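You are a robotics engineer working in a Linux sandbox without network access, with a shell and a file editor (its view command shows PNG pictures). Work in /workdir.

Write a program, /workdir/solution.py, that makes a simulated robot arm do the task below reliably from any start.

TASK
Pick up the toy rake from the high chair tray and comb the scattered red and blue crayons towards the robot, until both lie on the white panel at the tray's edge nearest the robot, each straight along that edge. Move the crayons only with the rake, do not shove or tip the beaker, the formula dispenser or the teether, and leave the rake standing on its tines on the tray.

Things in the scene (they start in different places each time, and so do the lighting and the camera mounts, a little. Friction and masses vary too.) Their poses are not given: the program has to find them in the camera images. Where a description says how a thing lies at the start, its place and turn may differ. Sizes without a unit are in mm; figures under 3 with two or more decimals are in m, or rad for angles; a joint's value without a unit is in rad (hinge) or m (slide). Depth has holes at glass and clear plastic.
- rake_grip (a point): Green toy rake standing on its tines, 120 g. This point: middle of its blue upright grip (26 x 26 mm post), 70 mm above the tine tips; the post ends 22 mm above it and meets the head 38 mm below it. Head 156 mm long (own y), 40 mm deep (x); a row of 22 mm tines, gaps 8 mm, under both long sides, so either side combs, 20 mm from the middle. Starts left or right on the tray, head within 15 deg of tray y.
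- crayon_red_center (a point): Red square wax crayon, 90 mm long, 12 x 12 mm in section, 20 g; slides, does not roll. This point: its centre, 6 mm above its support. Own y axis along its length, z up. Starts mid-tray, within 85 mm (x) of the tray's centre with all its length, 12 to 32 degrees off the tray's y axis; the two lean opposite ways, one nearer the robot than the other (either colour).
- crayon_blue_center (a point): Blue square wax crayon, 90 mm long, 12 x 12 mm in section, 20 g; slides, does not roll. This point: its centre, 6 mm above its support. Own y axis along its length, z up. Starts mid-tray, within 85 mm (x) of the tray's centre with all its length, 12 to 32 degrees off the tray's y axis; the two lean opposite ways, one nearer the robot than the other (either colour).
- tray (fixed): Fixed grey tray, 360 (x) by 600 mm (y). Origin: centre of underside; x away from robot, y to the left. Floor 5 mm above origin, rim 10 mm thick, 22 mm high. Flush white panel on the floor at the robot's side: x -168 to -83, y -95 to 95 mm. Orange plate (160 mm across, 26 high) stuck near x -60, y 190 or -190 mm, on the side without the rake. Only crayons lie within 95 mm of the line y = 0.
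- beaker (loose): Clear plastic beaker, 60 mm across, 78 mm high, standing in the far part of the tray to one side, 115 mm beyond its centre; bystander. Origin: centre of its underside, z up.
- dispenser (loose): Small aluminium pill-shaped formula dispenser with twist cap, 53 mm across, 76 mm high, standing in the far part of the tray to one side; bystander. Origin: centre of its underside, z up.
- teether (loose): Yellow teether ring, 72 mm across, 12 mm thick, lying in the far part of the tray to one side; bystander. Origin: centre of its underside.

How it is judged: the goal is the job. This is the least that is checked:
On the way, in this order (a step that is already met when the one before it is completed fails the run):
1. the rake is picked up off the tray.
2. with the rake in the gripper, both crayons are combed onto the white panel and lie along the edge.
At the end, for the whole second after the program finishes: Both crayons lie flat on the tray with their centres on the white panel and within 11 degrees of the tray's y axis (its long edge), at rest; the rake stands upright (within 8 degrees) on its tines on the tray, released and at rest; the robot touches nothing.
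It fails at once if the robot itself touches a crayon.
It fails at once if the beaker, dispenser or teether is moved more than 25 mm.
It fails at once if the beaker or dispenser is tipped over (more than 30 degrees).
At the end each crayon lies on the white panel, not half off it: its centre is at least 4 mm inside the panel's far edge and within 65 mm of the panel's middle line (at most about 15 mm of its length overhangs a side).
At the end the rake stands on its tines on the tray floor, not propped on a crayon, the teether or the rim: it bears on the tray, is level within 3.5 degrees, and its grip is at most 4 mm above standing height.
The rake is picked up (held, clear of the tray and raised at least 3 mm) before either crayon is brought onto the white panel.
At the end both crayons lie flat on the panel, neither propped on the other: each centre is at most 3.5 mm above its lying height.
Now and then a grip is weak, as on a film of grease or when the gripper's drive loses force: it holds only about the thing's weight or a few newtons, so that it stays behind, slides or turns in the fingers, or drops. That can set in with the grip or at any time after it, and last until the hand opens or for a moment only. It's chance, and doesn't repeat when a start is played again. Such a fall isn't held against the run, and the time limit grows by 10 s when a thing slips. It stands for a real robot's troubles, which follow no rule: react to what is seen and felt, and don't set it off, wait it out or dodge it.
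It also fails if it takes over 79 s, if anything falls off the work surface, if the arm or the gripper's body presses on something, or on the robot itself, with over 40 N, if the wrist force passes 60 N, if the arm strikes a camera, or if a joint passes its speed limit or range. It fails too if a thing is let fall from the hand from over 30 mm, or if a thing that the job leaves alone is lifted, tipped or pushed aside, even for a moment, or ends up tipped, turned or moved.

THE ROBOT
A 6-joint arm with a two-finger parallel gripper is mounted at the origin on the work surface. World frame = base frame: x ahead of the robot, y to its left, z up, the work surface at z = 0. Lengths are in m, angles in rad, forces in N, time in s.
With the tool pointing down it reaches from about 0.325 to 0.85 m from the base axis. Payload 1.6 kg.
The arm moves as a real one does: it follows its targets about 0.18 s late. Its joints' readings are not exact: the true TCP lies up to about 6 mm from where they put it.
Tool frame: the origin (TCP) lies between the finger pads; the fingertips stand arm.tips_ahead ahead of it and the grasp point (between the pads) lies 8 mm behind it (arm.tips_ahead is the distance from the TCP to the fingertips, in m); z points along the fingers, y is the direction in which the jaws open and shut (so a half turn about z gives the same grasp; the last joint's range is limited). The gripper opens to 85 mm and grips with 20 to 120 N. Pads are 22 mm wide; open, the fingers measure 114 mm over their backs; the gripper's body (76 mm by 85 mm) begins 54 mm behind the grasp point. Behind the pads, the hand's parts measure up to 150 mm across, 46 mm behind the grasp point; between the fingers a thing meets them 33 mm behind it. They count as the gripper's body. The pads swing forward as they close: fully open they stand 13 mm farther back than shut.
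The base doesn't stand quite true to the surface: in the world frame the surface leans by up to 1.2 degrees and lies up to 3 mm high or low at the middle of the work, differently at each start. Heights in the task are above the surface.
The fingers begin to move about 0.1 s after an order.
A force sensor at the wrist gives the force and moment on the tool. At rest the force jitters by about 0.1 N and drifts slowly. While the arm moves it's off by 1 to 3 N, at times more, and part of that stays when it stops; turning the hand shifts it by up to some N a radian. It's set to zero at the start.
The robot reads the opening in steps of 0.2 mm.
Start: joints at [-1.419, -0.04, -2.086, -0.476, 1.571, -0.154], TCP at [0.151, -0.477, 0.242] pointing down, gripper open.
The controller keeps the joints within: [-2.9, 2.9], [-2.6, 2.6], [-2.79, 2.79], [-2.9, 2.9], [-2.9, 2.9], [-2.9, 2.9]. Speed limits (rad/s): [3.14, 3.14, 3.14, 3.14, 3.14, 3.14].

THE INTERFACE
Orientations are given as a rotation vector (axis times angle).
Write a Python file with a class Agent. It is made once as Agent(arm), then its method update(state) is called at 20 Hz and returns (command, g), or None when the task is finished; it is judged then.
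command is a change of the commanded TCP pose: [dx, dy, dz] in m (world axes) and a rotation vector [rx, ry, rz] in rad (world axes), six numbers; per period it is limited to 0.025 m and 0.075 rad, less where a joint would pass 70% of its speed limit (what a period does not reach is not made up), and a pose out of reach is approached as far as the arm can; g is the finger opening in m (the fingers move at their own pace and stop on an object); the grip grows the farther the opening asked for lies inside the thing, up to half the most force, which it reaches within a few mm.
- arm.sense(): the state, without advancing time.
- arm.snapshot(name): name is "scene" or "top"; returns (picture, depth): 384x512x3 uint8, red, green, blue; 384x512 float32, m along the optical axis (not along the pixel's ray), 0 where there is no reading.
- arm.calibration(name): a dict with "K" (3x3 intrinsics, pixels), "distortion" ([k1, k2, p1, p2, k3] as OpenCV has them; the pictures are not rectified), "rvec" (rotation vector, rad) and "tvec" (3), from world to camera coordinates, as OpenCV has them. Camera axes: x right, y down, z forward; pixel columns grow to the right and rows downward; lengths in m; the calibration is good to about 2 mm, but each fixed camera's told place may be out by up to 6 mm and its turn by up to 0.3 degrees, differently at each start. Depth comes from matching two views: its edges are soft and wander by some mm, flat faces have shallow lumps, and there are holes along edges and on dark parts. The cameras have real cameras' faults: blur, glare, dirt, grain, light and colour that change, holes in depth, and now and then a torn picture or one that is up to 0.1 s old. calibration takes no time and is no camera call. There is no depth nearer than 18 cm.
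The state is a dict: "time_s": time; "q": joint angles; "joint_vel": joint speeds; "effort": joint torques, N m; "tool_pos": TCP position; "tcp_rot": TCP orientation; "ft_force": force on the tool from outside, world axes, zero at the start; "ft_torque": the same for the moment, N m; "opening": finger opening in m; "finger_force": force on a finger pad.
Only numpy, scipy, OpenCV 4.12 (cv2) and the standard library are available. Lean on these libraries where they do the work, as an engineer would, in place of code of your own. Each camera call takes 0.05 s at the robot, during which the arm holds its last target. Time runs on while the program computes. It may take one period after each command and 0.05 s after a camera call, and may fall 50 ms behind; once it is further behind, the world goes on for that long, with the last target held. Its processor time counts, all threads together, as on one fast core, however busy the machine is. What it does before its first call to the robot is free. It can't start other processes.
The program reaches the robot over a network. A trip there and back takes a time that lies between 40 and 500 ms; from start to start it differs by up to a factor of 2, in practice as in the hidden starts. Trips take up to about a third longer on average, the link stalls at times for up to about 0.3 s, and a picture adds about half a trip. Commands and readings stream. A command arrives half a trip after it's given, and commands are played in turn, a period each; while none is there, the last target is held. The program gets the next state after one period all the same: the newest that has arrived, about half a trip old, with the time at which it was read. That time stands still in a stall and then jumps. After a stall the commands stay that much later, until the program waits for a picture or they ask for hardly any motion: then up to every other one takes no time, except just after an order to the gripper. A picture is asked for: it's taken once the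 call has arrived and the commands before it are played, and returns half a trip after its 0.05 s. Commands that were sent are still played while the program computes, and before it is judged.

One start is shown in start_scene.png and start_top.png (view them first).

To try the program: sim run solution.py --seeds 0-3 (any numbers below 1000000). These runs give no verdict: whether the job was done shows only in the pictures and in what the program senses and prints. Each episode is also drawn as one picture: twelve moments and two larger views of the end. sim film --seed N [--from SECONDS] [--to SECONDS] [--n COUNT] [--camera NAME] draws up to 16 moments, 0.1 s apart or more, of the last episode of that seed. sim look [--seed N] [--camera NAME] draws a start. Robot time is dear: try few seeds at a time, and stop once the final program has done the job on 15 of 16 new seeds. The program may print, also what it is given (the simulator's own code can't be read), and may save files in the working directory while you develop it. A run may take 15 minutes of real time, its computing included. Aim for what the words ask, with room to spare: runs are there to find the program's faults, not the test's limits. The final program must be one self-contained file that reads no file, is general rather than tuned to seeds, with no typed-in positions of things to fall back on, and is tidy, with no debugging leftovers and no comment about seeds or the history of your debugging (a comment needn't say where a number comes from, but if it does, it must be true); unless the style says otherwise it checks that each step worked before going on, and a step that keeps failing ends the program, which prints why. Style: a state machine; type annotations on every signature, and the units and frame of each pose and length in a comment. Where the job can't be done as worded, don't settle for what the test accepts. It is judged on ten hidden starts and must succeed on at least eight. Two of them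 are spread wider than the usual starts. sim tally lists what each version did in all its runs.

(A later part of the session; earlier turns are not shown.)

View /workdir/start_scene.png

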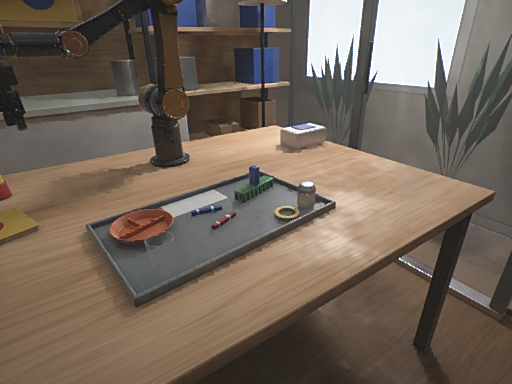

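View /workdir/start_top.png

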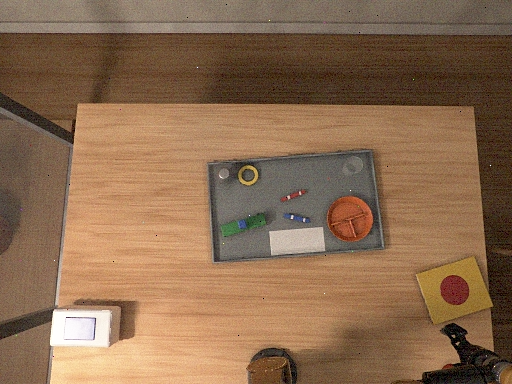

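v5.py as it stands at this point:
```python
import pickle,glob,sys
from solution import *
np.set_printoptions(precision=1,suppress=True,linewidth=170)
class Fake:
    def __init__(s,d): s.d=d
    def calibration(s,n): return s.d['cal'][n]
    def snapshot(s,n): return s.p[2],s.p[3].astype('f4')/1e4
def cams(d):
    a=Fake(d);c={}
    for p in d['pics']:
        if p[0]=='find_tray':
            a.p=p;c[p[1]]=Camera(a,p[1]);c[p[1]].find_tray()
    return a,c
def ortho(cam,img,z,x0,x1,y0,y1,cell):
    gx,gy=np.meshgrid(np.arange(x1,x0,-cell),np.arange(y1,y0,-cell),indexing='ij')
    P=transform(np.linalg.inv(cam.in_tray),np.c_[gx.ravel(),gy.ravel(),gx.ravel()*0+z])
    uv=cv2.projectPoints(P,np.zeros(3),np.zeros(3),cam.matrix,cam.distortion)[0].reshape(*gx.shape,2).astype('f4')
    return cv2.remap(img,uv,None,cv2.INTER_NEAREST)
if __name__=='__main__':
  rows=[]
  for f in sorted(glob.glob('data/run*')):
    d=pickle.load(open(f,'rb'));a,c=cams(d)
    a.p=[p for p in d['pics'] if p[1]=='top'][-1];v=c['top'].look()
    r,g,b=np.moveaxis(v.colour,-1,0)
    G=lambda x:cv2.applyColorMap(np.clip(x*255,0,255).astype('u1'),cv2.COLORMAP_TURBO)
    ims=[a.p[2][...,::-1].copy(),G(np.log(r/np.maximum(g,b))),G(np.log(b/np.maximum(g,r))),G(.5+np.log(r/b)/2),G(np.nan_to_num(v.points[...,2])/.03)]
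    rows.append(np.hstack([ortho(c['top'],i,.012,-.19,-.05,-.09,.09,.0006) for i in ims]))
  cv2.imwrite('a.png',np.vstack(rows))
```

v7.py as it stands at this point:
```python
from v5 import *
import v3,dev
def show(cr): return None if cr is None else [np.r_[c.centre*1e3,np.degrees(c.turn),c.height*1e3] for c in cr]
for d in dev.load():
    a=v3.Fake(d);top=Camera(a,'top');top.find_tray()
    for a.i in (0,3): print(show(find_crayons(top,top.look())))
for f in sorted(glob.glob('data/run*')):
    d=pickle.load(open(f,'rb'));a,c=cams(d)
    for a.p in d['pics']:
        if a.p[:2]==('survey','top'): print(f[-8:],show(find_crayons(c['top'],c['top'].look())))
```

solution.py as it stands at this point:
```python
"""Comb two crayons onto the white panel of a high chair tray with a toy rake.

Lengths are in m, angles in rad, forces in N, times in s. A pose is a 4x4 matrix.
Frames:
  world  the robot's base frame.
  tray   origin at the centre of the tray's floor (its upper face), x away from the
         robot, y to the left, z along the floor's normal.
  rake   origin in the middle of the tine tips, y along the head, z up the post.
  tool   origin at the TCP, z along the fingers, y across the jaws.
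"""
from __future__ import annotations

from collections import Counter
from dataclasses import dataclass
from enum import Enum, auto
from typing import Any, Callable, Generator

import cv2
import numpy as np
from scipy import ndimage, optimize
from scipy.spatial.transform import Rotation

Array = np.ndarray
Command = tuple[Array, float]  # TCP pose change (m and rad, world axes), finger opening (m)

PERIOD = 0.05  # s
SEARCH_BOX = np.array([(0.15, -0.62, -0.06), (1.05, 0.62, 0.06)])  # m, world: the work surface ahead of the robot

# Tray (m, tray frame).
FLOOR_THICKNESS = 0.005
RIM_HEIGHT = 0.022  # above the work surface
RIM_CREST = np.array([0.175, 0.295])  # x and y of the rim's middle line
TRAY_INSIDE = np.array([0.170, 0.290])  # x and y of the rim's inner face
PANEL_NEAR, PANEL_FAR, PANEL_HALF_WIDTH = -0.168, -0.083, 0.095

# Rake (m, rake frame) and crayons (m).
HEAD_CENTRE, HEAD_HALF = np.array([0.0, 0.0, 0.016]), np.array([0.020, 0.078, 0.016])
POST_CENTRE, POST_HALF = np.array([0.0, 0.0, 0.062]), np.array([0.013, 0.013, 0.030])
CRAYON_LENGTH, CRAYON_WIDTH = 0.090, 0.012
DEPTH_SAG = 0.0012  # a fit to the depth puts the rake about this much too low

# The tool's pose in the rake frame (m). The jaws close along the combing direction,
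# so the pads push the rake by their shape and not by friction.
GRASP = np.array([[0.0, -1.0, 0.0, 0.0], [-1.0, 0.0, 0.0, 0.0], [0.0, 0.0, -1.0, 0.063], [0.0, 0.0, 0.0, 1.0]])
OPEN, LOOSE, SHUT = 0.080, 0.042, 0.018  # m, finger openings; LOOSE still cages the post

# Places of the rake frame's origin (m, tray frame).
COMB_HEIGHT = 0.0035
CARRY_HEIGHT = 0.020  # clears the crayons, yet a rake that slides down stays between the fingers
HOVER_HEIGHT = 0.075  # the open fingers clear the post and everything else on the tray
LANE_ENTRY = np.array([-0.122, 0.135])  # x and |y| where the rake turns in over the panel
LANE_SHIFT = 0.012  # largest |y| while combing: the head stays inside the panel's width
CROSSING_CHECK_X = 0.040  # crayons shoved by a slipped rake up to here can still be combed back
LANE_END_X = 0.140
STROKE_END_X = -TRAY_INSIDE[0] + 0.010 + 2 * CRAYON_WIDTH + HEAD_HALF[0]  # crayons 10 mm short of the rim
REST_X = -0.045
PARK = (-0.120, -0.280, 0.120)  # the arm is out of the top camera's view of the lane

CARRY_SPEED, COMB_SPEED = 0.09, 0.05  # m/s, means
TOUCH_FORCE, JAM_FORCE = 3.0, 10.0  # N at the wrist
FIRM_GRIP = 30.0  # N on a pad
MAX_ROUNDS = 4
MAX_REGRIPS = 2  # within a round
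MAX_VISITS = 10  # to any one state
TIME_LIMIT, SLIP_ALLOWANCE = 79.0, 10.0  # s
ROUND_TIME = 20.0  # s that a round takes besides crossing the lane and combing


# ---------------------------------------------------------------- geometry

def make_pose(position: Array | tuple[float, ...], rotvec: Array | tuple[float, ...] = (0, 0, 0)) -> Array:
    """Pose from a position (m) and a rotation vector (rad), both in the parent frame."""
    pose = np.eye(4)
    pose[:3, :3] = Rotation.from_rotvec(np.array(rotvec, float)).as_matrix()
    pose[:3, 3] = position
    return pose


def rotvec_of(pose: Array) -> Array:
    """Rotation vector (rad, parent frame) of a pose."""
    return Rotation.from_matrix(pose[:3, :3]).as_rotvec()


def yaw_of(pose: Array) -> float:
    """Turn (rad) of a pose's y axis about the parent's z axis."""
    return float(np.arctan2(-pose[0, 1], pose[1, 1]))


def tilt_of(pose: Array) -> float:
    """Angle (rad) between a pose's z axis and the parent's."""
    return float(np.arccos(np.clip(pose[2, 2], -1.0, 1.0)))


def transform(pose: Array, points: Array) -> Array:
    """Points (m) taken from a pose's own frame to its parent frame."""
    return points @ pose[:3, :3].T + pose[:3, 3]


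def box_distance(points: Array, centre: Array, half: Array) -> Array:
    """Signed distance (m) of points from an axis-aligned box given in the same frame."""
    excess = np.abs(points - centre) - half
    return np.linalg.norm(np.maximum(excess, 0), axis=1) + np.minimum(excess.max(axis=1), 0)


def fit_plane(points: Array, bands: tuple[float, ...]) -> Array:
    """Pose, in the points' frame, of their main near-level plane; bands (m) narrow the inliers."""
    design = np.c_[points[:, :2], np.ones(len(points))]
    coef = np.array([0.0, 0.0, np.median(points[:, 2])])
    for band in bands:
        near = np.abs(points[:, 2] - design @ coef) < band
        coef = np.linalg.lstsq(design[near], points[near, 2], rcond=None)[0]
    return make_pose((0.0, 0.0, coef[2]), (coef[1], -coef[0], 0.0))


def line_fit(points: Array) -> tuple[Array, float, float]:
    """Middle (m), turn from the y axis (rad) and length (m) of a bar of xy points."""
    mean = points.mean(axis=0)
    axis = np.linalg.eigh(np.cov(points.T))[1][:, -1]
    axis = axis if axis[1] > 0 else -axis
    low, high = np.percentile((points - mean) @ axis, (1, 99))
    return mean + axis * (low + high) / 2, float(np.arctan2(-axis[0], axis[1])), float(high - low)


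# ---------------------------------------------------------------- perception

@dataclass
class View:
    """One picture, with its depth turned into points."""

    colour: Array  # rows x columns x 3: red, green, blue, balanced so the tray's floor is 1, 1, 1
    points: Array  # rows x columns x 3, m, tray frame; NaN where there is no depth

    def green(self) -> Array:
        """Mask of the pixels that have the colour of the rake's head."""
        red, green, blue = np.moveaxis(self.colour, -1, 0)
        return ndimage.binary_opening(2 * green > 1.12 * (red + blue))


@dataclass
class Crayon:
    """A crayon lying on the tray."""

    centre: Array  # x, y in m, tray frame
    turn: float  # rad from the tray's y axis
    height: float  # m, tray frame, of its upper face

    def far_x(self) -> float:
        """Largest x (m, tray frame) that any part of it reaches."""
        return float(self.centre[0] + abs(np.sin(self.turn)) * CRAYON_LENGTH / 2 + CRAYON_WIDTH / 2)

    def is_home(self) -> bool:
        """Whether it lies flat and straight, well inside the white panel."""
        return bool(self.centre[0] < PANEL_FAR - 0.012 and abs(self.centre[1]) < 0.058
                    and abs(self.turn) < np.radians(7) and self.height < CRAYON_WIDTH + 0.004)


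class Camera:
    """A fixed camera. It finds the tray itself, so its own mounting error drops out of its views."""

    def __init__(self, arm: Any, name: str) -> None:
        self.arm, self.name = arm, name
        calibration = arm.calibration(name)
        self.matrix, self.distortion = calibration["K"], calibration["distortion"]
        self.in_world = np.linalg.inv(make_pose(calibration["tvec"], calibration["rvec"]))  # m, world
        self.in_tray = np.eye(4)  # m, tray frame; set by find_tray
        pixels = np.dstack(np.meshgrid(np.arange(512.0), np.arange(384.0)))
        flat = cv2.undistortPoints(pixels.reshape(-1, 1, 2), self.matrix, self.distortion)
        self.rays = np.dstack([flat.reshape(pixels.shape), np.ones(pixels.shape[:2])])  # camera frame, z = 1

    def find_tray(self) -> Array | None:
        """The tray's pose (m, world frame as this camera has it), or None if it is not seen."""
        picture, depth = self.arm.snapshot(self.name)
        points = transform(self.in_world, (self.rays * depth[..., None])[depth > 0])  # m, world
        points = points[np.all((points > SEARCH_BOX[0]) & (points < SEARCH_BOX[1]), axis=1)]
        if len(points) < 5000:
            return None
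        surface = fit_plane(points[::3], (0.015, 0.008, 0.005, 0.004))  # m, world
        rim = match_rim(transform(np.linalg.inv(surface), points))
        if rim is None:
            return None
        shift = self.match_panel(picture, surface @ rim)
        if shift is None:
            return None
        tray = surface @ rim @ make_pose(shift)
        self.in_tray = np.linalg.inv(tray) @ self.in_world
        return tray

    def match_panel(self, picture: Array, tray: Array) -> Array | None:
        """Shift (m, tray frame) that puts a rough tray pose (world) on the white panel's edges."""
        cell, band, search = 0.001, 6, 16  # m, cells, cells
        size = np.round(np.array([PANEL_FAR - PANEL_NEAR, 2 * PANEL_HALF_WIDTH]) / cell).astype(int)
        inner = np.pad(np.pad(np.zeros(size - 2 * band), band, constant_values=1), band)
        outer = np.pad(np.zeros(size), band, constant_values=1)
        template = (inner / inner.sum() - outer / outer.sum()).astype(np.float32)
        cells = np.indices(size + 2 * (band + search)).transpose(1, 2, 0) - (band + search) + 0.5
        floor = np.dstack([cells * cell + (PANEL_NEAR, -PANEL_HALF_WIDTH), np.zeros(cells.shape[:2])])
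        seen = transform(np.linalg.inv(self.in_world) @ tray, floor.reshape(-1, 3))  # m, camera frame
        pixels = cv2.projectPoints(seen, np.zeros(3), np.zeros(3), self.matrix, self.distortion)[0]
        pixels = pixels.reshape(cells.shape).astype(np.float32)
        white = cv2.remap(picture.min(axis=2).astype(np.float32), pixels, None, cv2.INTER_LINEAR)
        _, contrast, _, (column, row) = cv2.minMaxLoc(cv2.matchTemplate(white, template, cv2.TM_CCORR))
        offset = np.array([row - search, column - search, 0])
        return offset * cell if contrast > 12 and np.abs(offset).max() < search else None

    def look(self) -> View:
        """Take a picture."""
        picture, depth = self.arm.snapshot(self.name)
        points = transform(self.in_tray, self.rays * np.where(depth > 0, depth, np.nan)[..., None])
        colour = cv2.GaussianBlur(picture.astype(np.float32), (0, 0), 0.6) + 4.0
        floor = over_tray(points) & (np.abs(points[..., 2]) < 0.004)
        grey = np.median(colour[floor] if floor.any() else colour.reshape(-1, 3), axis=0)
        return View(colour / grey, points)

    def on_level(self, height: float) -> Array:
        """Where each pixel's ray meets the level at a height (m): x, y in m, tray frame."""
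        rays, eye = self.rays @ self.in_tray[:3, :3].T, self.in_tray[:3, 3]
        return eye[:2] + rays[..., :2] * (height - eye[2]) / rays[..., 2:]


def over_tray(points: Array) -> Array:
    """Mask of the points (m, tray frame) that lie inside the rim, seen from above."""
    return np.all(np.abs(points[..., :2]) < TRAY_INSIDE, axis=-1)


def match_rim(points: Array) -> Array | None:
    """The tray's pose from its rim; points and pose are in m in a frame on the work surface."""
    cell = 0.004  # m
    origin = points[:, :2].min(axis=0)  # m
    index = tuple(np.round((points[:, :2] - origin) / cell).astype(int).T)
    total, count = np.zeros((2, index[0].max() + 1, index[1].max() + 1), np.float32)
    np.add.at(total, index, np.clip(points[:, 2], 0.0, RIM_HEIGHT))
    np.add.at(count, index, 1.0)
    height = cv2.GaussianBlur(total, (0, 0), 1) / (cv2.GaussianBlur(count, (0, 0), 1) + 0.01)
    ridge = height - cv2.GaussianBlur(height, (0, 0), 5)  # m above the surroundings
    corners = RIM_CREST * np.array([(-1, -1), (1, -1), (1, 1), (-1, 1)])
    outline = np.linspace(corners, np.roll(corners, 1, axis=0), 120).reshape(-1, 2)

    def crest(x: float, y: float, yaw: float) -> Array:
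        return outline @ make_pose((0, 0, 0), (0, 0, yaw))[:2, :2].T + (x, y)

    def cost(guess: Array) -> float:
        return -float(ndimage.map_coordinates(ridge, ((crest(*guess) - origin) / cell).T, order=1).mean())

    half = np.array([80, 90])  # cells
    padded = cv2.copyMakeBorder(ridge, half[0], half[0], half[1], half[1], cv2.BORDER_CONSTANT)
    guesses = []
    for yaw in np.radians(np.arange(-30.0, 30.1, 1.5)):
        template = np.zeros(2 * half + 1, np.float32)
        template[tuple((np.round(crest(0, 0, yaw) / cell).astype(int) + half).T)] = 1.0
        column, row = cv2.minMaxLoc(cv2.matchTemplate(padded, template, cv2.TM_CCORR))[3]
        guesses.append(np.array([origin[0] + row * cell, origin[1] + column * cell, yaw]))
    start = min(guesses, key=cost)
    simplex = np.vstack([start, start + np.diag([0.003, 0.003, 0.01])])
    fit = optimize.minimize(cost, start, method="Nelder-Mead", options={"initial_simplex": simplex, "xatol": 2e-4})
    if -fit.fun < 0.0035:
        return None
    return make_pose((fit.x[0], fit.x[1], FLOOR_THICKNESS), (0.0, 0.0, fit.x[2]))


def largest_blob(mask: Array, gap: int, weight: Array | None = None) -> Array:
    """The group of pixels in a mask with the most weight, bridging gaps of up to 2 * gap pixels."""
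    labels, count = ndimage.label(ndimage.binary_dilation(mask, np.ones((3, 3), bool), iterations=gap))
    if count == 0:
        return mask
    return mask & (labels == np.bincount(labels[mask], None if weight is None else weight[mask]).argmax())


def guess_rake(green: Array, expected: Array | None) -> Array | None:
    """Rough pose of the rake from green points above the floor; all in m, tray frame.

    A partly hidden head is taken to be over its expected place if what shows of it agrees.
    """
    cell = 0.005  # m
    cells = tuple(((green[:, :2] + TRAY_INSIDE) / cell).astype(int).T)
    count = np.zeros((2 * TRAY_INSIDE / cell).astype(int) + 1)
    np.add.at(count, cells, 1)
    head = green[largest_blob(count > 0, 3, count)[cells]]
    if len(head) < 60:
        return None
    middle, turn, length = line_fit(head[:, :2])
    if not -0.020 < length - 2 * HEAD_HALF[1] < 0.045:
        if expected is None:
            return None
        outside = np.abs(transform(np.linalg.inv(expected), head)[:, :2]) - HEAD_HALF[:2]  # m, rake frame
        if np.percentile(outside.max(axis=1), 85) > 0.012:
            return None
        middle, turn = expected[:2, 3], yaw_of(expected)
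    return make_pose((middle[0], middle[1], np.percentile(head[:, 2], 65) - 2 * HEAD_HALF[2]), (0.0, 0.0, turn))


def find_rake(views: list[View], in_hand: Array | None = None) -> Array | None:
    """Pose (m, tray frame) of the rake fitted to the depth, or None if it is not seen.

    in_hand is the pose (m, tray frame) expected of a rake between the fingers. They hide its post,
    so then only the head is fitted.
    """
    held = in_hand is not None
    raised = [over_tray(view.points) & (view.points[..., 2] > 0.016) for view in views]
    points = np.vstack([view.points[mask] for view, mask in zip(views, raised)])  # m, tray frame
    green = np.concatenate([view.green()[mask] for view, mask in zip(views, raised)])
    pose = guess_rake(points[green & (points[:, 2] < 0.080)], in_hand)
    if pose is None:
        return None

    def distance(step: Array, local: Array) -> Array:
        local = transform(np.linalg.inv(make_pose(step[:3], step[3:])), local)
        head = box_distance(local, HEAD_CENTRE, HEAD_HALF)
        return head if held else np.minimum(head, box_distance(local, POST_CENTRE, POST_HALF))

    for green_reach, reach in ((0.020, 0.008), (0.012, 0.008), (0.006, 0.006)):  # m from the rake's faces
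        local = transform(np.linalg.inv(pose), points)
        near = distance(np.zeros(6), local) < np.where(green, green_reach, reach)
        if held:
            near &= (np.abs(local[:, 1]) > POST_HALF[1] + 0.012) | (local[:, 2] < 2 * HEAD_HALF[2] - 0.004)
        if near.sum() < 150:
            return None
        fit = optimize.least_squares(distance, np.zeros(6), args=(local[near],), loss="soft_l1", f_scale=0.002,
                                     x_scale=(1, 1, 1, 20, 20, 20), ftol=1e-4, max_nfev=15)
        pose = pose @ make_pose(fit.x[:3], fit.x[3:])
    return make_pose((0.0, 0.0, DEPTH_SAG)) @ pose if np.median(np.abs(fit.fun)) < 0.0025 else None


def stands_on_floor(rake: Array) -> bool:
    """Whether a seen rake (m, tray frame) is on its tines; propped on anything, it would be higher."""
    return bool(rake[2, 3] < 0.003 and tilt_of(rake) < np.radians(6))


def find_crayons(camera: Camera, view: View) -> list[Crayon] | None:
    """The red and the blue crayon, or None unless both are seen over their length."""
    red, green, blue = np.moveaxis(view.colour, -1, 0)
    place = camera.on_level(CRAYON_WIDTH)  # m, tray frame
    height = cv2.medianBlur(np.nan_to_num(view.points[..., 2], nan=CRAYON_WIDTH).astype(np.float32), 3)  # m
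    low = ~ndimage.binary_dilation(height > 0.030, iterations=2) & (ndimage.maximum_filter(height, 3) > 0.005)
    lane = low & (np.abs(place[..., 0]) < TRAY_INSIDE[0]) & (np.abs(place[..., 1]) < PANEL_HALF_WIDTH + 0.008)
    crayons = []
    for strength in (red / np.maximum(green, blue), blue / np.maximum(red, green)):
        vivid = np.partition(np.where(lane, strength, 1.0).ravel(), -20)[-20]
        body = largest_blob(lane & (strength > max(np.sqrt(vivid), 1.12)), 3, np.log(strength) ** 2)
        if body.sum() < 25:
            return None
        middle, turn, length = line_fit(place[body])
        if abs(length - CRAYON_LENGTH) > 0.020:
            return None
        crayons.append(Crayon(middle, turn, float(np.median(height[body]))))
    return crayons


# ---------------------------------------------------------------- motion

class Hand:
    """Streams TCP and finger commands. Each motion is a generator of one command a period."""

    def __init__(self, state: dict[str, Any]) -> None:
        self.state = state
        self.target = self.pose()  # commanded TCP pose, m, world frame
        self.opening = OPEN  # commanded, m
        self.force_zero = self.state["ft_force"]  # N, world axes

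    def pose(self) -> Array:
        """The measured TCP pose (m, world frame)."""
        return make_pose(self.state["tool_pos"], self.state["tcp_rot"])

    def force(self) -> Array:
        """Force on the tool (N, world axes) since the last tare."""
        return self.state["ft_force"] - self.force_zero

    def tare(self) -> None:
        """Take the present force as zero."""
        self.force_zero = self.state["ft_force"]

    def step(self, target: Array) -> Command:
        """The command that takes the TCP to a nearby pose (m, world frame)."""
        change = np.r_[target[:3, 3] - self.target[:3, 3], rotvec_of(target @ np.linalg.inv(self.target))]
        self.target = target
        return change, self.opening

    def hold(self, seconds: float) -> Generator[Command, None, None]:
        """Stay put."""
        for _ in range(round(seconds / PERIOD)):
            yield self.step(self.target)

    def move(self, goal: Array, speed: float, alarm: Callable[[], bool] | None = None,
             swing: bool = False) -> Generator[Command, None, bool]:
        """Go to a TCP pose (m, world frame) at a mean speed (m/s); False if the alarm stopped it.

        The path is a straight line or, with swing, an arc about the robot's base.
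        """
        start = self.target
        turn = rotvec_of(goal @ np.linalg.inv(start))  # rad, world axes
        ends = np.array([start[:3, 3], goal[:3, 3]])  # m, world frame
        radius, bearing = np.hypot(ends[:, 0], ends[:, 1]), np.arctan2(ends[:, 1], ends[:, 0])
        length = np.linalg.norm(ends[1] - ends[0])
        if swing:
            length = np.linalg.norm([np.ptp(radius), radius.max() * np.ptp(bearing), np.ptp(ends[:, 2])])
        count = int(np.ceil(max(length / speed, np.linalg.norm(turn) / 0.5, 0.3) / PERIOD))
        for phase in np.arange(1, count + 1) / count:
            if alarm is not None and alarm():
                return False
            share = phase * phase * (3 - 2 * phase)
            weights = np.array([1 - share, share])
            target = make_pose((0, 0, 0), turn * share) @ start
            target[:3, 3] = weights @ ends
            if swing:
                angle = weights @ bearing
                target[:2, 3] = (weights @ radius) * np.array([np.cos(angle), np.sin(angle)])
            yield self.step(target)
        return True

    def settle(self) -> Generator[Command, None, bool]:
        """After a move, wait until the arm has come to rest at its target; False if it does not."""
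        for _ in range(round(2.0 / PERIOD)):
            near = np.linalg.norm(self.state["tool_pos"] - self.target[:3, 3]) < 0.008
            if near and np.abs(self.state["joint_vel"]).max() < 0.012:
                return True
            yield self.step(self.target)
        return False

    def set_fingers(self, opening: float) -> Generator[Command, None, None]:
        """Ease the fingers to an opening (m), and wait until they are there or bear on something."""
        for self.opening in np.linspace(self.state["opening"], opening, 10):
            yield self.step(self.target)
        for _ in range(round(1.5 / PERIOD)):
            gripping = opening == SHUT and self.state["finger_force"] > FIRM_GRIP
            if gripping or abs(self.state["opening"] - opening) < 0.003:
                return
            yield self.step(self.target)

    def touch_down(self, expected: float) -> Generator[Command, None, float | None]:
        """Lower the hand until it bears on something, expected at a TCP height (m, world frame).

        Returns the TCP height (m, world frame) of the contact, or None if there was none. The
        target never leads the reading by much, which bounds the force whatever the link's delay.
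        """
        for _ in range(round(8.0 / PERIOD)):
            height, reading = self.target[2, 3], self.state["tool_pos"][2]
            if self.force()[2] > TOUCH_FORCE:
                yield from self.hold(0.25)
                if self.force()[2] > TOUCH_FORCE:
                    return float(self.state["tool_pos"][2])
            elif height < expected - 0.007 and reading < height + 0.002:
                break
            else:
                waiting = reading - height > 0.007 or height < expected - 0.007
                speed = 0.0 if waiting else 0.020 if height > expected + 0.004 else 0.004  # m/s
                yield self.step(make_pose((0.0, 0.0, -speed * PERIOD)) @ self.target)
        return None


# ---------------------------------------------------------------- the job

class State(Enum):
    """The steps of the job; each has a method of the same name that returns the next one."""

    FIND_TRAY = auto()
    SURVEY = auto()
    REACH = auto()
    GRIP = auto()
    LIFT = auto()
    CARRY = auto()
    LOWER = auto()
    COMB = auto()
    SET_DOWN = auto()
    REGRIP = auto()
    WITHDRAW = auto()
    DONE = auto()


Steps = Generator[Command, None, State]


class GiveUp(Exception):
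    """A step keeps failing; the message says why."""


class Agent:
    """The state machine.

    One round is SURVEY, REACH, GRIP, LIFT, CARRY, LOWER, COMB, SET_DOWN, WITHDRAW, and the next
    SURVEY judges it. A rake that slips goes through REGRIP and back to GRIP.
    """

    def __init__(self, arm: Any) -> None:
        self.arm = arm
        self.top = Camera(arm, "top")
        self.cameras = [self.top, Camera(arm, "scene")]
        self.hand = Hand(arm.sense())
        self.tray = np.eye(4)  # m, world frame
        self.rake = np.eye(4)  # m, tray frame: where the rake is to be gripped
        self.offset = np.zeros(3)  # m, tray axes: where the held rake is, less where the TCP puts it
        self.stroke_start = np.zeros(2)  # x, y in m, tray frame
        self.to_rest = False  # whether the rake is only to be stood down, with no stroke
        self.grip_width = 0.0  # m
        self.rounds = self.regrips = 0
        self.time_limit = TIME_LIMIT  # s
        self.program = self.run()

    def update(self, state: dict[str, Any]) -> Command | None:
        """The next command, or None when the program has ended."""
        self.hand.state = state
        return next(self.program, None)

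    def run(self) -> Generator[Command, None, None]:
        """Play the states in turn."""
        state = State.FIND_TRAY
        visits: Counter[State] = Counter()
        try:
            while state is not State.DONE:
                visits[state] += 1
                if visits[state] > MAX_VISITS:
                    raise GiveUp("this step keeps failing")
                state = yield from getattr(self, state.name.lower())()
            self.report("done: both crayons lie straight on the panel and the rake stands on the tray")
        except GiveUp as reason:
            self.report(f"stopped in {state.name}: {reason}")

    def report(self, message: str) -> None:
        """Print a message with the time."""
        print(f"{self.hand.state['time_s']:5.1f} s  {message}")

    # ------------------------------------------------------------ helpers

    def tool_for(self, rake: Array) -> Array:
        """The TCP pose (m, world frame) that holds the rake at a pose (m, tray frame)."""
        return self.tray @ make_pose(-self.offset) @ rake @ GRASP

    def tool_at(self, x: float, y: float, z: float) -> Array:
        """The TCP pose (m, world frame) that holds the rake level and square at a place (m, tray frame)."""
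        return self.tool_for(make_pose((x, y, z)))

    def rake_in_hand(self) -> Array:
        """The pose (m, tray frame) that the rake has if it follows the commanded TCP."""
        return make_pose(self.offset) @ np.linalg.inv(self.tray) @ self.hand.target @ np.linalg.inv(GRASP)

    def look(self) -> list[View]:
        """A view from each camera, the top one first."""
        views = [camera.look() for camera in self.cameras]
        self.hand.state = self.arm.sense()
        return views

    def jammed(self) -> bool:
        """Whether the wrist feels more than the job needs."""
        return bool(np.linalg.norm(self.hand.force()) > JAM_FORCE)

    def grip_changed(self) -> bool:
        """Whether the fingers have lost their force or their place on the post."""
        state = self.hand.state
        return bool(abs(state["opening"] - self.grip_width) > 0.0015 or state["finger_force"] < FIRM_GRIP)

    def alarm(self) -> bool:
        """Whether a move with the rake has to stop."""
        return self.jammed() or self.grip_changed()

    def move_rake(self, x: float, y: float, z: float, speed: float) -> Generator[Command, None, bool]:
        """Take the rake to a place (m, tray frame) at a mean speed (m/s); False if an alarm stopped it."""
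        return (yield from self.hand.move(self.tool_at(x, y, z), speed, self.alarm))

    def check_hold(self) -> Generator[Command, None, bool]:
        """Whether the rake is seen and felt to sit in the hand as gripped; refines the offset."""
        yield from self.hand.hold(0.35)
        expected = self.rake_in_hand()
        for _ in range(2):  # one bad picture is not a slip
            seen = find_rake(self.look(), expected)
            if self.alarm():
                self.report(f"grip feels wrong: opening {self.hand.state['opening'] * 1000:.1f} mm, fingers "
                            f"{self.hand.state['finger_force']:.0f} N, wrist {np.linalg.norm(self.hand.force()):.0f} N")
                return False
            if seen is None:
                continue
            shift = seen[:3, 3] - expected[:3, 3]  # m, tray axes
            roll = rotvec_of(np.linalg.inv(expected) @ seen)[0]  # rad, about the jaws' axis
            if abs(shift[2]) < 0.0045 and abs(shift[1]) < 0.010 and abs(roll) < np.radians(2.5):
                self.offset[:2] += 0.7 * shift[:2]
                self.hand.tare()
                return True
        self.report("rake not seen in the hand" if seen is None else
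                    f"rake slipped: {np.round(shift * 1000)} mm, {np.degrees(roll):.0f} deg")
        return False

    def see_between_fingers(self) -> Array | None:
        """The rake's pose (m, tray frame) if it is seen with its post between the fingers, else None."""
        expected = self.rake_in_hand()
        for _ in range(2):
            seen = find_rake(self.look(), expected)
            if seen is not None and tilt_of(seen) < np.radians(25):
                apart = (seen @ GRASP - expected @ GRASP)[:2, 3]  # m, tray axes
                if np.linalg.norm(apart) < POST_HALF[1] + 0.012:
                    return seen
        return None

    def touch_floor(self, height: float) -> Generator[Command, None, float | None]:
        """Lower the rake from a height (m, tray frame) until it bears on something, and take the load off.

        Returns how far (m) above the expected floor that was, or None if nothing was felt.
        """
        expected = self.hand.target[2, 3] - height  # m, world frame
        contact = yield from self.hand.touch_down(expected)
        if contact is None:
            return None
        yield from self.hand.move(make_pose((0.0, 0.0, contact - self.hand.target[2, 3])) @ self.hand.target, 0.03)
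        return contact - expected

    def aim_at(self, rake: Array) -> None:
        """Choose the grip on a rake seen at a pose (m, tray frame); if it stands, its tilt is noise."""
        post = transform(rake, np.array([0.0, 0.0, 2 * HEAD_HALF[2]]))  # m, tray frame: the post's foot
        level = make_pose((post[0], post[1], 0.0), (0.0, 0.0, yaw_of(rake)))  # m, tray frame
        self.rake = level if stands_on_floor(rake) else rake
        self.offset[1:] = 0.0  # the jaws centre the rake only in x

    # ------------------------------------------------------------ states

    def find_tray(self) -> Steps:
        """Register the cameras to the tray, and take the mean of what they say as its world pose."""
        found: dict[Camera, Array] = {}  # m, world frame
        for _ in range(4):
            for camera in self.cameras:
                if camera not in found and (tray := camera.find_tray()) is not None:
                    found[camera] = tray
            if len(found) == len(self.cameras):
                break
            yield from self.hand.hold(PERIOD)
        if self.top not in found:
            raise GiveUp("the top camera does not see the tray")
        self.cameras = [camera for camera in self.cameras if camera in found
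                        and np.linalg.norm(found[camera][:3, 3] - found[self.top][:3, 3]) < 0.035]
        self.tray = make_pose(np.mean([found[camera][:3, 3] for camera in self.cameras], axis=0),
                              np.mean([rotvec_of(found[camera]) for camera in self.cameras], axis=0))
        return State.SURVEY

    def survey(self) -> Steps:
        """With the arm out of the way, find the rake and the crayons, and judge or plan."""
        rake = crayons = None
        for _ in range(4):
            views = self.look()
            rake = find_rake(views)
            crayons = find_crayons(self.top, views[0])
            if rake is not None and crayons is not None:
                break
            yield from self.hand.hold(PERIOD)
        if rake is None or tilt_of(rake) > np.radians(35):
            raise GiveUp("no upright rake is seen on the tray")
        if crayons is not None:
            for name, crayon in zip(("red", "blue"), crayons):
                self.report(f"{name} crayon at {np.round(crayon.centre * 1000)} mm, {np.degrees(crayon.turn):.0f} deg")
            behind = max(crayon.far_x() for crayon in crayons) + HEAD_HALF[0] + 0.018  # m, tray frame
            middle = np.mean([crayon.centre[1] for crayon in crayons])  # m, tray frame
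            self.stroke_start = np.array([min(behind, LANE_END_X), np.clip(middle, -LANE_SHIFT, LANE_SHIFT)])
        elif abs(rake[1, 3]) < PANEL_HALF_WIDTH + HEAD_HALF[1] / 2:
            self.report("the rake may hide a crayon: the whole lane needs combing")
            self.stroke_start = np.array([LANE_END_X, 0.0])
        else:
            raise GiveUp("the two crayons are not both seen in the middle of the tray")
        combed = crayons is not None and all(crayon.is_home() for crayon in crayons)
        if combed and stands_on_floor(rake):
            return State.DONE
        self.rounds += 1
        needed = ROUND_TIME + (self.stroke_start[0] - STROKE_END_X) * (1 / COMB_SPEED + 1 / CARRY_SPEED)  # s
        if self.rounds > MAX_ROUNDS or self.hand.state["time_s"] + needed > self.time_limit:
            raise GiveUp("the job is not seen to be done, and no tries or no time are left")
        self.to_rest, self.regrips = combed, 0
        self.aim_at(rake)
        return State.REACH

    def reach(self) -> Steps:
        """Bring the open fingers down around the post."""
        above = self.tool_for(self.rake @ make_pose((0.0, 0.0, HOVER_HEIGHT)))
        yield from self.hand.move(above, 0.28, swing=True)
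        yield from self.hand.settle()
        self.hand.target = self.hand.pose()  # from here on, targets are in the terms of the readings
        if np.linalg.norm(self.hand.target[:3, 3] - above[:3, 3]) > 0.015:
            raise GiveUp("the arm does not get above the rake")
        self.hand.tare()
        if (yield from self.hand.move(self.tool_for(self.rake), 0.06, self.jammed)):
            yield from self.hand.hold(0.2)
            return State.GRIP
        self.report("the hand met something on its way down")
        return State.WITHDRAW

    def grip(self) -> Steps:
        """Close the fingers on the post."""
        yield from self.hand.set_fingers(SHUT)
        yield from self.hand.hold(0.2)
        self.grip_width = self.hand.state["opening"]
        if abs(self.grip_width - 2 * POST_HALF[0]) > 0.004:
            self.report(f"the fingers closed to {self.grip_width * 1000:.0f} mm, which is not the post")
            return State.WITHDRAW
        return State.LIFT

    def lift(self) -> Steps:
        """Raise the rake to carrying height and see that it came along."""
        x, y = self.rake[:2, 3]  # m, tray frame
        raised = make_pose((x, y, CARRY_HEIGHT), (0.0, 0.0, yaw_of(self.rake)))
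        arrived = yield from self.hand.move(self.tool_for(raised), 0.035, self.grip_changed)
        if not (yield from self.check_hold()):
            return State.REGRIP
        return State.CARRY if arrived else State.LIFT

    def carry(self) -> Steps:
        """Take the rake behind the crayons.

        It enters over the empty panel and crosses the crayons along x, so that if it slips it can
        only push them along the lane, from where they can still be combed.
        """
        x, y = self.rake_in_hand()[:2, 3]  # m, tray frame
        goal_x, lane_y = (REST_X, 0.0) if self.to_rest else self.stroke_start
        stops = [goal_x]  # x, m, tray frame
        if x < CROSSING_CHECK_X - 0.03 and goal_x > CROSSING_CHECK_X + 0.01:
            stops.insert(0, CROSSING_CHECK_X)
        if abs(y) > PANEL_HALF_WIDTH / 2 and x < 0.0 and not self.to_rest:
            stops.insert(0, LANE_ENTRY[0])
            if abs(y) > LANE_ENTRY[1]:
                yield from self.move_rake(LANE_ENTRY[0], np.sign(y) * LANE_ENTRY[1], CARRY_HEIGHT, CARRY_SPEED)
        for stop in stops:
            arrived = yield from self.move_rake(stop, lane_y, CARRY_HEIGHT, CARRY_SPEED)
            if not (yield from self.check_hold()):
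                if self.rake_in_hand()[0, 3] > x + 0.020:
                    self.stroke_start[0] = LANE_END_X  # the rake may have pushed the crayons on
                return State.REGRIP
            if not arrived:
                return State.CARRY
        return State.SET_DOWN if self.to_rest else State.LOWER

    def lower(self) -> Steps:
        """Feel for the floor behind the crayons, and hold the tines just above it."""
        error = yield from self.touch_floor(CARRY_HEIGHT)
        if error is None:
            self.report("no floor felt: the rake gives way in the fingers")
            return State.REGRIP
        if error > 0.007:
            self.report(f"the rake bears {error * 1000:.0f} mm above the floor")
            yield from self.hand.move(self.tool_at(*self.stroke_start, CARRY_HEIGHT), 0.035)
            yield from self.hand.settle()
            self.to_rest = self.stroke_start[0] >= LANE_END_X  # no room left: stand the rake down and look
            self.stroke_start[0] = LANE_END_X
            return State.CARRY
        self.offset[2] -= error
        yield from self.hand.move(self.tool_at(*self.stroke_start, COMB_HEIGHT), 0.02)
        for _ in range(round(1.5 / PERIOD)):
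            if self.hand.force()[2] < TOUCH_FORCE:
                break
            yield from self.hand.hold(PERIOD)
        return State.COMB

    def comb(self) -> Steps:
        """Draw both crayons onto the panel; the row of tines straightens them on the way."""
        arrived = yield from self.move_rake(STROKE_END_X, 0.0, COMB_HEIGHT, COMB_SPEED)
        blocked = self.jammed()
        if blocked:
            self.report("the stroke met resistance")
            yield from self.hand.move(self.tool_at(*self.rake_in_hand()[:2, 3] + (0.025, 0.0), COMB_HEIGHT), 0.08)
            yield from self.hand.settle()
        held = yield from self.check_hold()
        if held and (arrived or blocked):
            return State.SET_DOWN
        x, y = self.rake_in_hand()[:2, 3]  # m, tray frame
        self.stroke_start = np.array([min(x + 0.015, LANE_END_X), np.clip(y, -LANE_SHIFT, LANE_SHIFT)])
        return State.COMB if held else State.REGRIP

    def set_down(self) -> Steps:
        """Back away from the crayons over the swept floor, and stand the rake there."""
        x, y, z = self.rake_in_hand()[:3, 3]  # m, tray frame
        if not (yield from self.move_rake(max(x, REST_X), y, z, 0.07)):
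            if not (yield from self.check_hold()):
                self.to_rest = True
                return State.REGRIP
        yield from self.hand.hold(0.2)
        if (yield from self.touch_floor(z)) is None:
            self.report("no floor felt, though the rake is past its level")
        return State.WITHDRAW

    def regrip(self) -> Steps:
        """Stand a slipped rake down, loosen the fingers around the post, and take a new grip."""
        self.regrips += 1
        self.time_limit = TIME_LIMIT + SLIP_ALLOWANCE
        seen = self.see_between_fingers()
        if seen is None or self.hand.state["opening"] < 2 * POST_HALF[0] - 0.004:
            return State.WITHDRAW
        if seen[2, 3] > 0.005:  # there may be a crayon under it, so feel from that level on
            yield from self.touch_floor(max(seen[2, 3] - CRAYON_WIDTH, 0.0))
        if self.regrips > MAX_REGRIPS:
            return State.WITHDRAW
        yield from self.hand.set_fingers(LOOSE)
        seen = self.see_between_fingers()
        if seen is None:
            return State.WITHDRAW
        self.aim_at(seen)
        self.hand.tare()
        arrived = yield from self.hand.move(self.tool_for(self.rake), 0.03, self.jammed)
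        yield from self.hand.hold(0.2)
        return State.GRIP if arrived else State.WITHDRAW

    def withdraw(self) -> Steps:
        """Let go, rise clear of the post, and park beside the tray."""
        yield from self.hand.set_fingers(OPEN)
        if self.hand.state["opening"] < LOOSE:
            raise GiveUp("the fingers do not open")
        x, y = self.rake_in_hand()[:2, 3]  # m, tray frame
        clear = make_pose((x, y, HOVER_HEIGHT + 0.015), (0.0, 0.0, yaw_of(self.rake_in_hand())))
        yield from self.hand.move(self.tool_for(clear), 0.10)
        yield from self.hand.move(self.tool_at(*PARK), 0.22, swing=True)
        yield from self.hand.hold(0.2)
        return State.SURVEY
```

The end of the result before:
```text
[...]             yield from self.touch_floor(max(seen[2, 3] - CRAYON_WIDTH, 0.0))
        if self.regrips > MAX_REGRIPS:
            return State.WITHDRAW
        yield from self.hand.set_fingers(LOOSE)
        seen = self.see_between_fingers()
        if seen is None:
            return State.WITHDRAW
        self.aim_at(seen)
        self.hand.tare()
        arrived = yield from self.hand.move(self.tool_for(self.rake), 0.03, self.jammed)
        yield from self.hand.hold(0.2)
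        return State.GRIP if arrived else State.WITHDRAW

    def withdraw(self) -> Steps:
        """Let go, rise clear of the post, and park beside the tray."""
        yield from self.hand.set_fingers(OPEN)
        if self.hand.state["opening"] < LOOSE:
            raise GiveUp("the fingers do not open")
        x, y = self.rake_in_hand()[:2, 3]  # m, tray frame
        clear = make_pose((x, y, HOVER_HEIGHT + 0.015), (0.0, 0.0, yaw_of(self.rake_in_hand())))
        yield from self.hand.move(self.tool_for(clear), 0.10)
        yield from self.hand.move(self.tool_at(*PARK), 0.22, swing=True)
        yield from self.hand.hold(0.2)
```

```bash
cd /workdir; python3 - <<'E'
s=open('solution.py').read()
def rep(a,b):
    global s
    assert a in s,a
    s=s.replace(a,b)
rep("TOUCH_FORCE, JAM_FORCE = 3.0, 10.0","TOUCH_FORCE, JAM_FORCE = 4.0, 10.0")
rep("PARK = (-0.120, -0.280, 0.120)","PARK = (-0.120, -0.280, 0.150)")
rep('''    def settle(self) -> Generator[Command, None, bool]:
        """After a move, wait until the arm has come to rest at its target; False if it does not."""''','''    def settle(self) -> Generator[Command, None, None]:
        """After a move, wait a while for the arm to come to rest at its target."""''')
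rep('''                return True
            yield self.step(self.target)
        return False
''','''                return
            yield self.step(self.target)
''')
rep("            crayons = find_crayons(self.top, views[0])\n","            crayons = find_crayons(self.top, views[0]) or find_crayons(self.cameras[-1], views[-1])\n")
rep('''        x, y = self.rake_in_hand()[:2, 3]  # m, tray frame
        self.stroke_start = np.array([min(x + 0.015''','''        self.stroke_start = np.array([min(x + 0.015''')
rep('''        blocked = self.jammed()
''','''        x, y = self.rake_in_hand()[:2, 3]  # m, tray frame
        blocked = self.jammed()
''')
rep("self.tool_at(*self.rake_in_hand()[:2, 3] + (0.025, 0.0), COMB_HEIGHT)","self.tool_at(x + 0.025, y, COMB_HEIGHT)")
rep('''            self.to_rest = self.stroke_start[0] >= LANE_END_X  # no room left: stand the rake down and look''','''            self.to_rest = bool(self.stroke_start[0] >= LANE_END_X)  # no room left: stand it down and look''')
rep('''        """Lower the rake from a height (m, tray frame) until it bears on something, and take the load off.

        Returns how far (m) above the expected floor that was, or None if nothing was felt.''','''        """Lower the rake onto a support expected this far (m) below it, and take the load off again.

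        Returns how much higher (m) than expected the support was, or None if nothing was felt.''')
rep("def touch_floor(self, height: float)","def touch_floor(self, gap: float)");rep("expected = self.hand.target[2, 3] - height  #","expected = self.hand.target[2, 3] - gap  #")
open('solution.py','w').write(s)
E
cat > v7.py <<'E'
from v5 import *
def show(cr): return None if cr is None else [np.r_[c.centre*1e3,np.degrees(c.turn),c.height*1e3] for c in cr]
for f in sorted(glob.glob('data/run*')+glob.glob('data/old/run*')):
    d=pickle.load(open(f,'rb'));a,c=cams(d)
    for a.p in d['pics']:
        if a.p[0]=='survey': n=a.p[1];print(f[-8:],n,show(find_crayons(c[n],c[n].look())))
E
python3 v7.py | head -60
```

```text
9747.pkl top [array([-36.9,  12.7,  30.7,   8.1]), array([ 47.2,  -9.2, -18.4,   8.3])]
9747.pkl scene [array([-25.6,   7.8,  33.4,   7.5]), array([ 56.7, -13.5, -17.8,   8.9])]
9747.pkl top [array([-154.2,   11.8,   -1.3,    9. ]), array([-140.4,  -13.3,   -0.4,   11.8])]
9747.pkl scene None
0801.pkl top [array([-39. ,  -3.5,  29.8,   6.8]), array([ 43.9,  -2.9, -25.2,   7.6])]
0801.pkl scene [array([-29.4,  -5.5,  32.6,   9.1]), array([ 52.5,  -6.8, -25.8,   9. ])]
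0801.pkl top [array([-153.9,   -0.3,   -0.3,    9.7]), array([-140.8,   -5.7,   -0.4,    9.9])]
0801.pkl scene None
1464.pkl top [array([42.9,  3. , 17.9,  7.3]), array([-39.9,   5.6, -30.8,   7.9])]
1464.pkl scene [array([50.7,  0.5, 20.5,  9.3]), array([-32.5,   3.5, -30.7,   9.2])]
1464.pkl top [array([-139.9,   -0.8,   -1.5,    9.8]), array([-154.2,    0.4,   -0.8,   10.4])]
1464.pkl scene None
3345.pkl top [array([37.1, -7.5, 15.1,  8.1]), array([-38.3,  -5.7, -17.1,   6.3])]
3345.pkl scene [array([ 47.1, -16.3,  17. ,   7.8]), array([-27.3, -13.6, -13. ,   7.6])]
3345.pkl top [array([-139. ,   -2.2,   -0.5,    9.1]), array([-153.4,   -4. ,    0.4,    8.8])]
3345.pkl scene [array([-128.8,  -11.8,    0.7,    8.4]), array([-154.3,   -9.2,    4.4,    9. ])]
3345.pkl top [array([-139. ,   -2.2,   -0.5,    9.4]), array([-153.4,   -4. ,   -0. ,    9.3])]
3345.pkl scene [array([-128.8,  -11.8,    0.7,    8.6]), array([-154.4,   -9.2,    4.5,    9.2])]
3345.pkl top [array([-139. ,   -2.2,   -0.5,    8.2]), array([-153.4,   -4. ,   -0. ,    8.7])]
3345.pkl scene [array([-128.8,  -11.8,    0.7,    7.3]), array([-154.4,   -9.2,    4.5,    9. ])]
3345.pkl top [array([-139.1,   -2.2,   -0.6,    9.7]), array([-153.4,   -4. ,   -0. ,    9.2])]
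3345.pkl scene [array([-129.3,  -10.2,   -0.3,    7.9]), array([-155.1,   -7.6,    3.4,    9.2])]
5719.pkl top [array([-42.6,   9.2,  23.6,   8.5]), array([ 34.2,   7.5, -27. ,   8.1])]
5719.pkl scene [array([-31.2,   1.5,  23.3,   8.4]), array([ 44.4,   0.1, -24.3,   7.3])]
5719.pkl top [array([-153.9,    4.6,    0.4,    8.7]), array([-140. ,   -4.8,    0.1,    8.3])]
5719.pkl scene None
3126.pkl top [array([-45.9,  -3.5,  20.9,   7.6]), array([ 46.5,  -7.1, -18.9,   7.7])]
3126.pkl scene [array([-33.7,  -6.3,  22.5,   8.8]), array([ 57.2, -11.6, -17.5,   8.5])]
3126.pkl top [array([-156.3,   -2. ,   -1.2,    7.7]), array([-140.8,   -2.4,    0.4,   11.3])]
3126.pkl scene None
4508.pkl top [array([-45. , -10.8,  25.5,   8.3]), array([ 39.9,   8.1, -12. ,   6.3])]
4508.pkl scene [array([-35.3, -12.8,  26.9,   8.9]), array([ 49.3,   5.5, -12.5,   8.5])]
4508.pkl top [array([-155.1,  -13.7,    0.8,   10.5]), array([-141.5,    7.3,    1.1,   10.9])]
4508.pkl scene None
2975.pkl top [array([-37.1,   8.4,  15. ,   7.3]), array([ 45.2, -10.8, -27. ,   7.8])]
2975.pkl scene [array([-27. ,   3.8,  19.2,   8.6]), array([ 53.4, -14. , -26.9,   9.3])]
2975.pkl top [array([-154.5,    8.8,   -1.6,    8.4]), array([-141.6,  -11.8,   -0.6,    9.6])]
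2975.pkl scene None
0352.pkl top [array([-32.3,   8.1,  23.5,   7.2]), array([ 43. , -14.8, -28.5,   7.9])]
0352.pkl scene [array([-21.9,   2.8,  26. ,   8. ]), array([ 52.8, -18.9, -27.3,   8. ])]
0352.pkl top [array([-154.8,   10.1,   -1.3,   10.6]), array([-141.1,  -16.6,   -0.7,   10.8])]
0352.pkl scene None
0372.pkl top [array([-34.3, -13.7,  19.7,   7.1]), array([ 36.5,   1. , -24.7,   7.8])]
0372.pkl scene [array([-22.2, -15.6,  22.6,   7. ]), array([ 45.5,  -2.3, -25.3,   9.3])]
0372.pkl top [array([-153.6,  -12.6,   -0.1,   10.7]), array([-139.9,    3.2,    1. ,   11.2])]
0372.pkl scene None
2201.pkl top [array([42.9, 12.6, 17.2,  9. ]), array([-36.9,  -3.7, -22.9,   7.7])]
2201.pkl scene [array([51.2,  6.5, 20. ,  8. ]), array([-28.2, -11. , -21. ,   8.2])]
2201.pkl top [array([43. , 12.6, 17.2,  8.8]), array([-36.8,  -3.7, -22.7,   8.2])]
2201.pkl scene [array([50.7,  7.2, 19.7,  7.6]), array([-27.7, -11.2, -20.5,   7.7])]
2201.pkl top [array([-138.6,    8.2,    1. ,   10.2]), array([-152.1,   -8.9,   -0.7,    9.6])]
2201.pkl scene [array([-128.2,   -5.3,    4.2,    8.2]), array([-152.5,  -14.9,   14. ,    9.2])]
4853.pkl top [array([-38.4,  12.7,  25.3,   7.3]), array([ 35.5,  -2.8, -14.1,   6.4])]
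4853.pkl scene [array([-28.3,  11.6,  27. ,   7.9]), array([ 44.3,  -4.9, -14. ,   8.3])]
4853.pkl top [array([-153.8,   10.9,   -1.6,    9.2]), array([-139.7,   -7.8,   -1.2,    9.8])]
4853.pkl scene None
```

```bash
cd /workdir; sed -i 's|place = camera.on_level(CRAYON_WIDTH)  # m, tray frame|place = camera.on_level(CRAYON_WIDTH * 2 / 3)  # m, tray frame; both top and sides show|' solution.py; python3 v7.py | head -6; sim run solution.py --seeds 100-107
```

```text
9747.pkl top [array([-36.3,  12.8,  30.7,   8.1]), array([ 48.1,  -9.2, -18.4,   8.3])]
9747.pkl scene [array([-31.8,  10.6,  33.4,   7.5]), array([ 51.3, -10.9, -17.8,   8.9])]
9747.pkl top [array([-153.9,   11.9,   -1.3,    9. ]), array([-140.1,  -13.3,   -0.4,   11.8])]
9747.pkl scene None
0801.pkl top [array([-38.5,  -3.4,  29.8,   6.8]), array([ 44.7,  -2.7, -25.2,   7.6])]
0801.pkl scene [array([-36. ,  -2.2,  32.6,   9.1]), array([ 46.6,  -3.5, -25.8,   9. ])]
seed 100: ran (36.01 s, 0.12 s of it while the program computed)
  peaks (forces smoothed over 0.04 s; joint_speed as a share of its limit): {'wrist_N': 16.36, 'joint_speed': 0.38}
  printed:
      1.5 s  red crayon at [42.  6.] mm, 31 deg
      1.5 s  blue crayon at [-39.   2.] mm, -12 deg
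     34.6 s  red crayon at [-140.    2.] mm, -1 deg
     34.6 s  blue crayon at [-154.   -1.] mm, -1 deg
     34.6 s  done: both crayons lie straight on the panel and the rake stands on the tray
seed 101: ran (37.96 s, 0.11 s of it while the program computed)
  peaks (forces smoothed over 0.04 s; joint_speed as a share of its limit): {'wrist_N': 17.91, 'joint_speed': 0.25}
  printed:
      1.8 s  red crayon at [-48.  11.] mm, 20 deg
      1.8 s  blue crayon at [39.  4.] mm, -22 deg
     36.5 s  red crayon at [-154.    7.] mm, -1 deg
     36.5 s  blue crayon at [-141.   -5.] mm, -2 deg
     36.5 s  done: both crayons lie straight on the panel and the rake stands on the tray
seed 102: ran (35.4 s, 0.12 s of it while the program computed)
  peaks (forces smoothed over 0.04 s; joint_speed as a share of its limit): {'wrist_N': 20.35, 'joint_speed': 0.34}
  printed:
      1.5 s  red crayon at [37.  1.] mm, 30 deg
      1.5 s  blue crayon at [-39.  12.] mm, -14 deg
     34.0 s  red crayon at [-139.   -4.] mm, -1 deg
     34.0 s  blue crayon at [-154.    6.] mm, -0 deg
     34.0 s  done: both crayons lie straight on the panel and the rake stands on the tray
seed 103: ran (33.25 s, 0.14 s of it while the program computed)
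  peaks (forces smoothed over 0.04 s; joint_speed as a share of its limit): {'wrist_N': 19.37, 'joint_speed': 0.27}
  printed:
      1.4 s  red crayon at [33. 11.] mm, 17 deg
      1.4 s  blue crayon at [-33.  -5.] mm, -28 deg
     31.9 s  red crayon at [-140.    9.] mm, 0 deg
     31.9 s  blue crayon at [-154.  -10.] mm, 1 deg
     31.9 s  done: both crayons lie straight on the panel and the rake stands on the tray
seed 104: ran (36.04 s, 0.15 s of it while the program computed)
  peaks (forces smoothed over 0.04 s; joint_speed as a share of its limit): {'wrist_N': 25.27, 'joint_speed': 0.39}
  printed:
      1.9 s  red crayon at [-34.  -9.] mm, 19 deg
      1.9 s  blue crayon at [39.  8.] mm, -20 deg
     34.6 s  red crayon at [-153.   -9.] mm, 2 deg
     34.6 s  blue crayon at [-140.    6.] mm, 0 deg
     34.6 s  done: both crayons lie straight on the panel and the rake stands on the tray
seed 105: ran (47.17 s, 0.12 s of it while the program computed)
  peaks (forces smoothed over 0.04 s; joint_speed as a share of its limit): {'wrist_N': 3.82, 'joint_speed': 0.25}
  printed:
      1.2 s  red crayon at [43.  1.] mm, 21 deg
      1.2 s  blue crayon at [-44.  -6.] mm, -18 deg
     18.7 s  rake slipped: [-0. -1. -5.] mm, 2 deg
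     45.8 s  red crayon at [-141.    3.] mm, 0 deg
     45.8 s  blue crayon at [-154.   -8.] mm, 1 deg
     45.8 s  done: both crayons lie straight on the panel and the rake stands on the tray
seed 106: ran (43.1 s, 0.11 s of it while the program computed)
  peaks (forces smoothed over 0.04 s; joint_speed as a share of its limit): {'wrist_N': 19.98, 'joint_speed': 0.4}
  printed:
      1.5 s  red crayon at [39. -1.] mm, 26 deg
      1.5 s  blue crayon at [-47.  -6.] mm, -31 deg
     10.7 s  grip feels wrong: opening 25.8 mm, fingers 15 N, wrist 1 N
     41.7 s  red crayon at [-139.    2.] mm, 0 deg
     41.7 s  blue crayon at [-152.   -8.] mm, 0 deg
     41.7 s  done: both crayons lie straight on the panel and the rake stands on the tray
seed 107: ran (39.33 s, 0.13 s of it while the program computed)
  peaks (forces smoothed over 0.04 s; joint_speed as a share of its limit): {'wrist_N': 23.38, 'joint_speed': 0.32}
  printed:
      2.1 s  red crayon at [-47.   5.] mm, 19 deg
      2.1 s  blue crayon at [ 38. -13.] mm, -25 deg
     37.8 s  red crayon at [-155.    7.] mm, -1 deg
     37.8 s  blue crayon at [-141.  -12.] mm, -1 deg
     37.8 s  done: both crayons lie straight on the panel and the rake stands on the tray
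seed 100 drawn, picture: /workdir/pics/film_28_100.png
seed 101 drawn, picture: /workdir/pics/film_28_101.png
seed 102 drawn, picture: /workdir/pics/film_28_102.png
seed 103 drawn, picture: /workdir/pics/film_28_103.png
seed 104 drawn, picture: /workdir/pics/film_28_104.png
seed 105 drawn, picture: /workdir/pics/film_28_105.png
seed 106 drawn, picture: /workdir/pics/film_28_106.png
seed 107 drawn, picture: /workdir/pics/film_28_107.png
8 run
```

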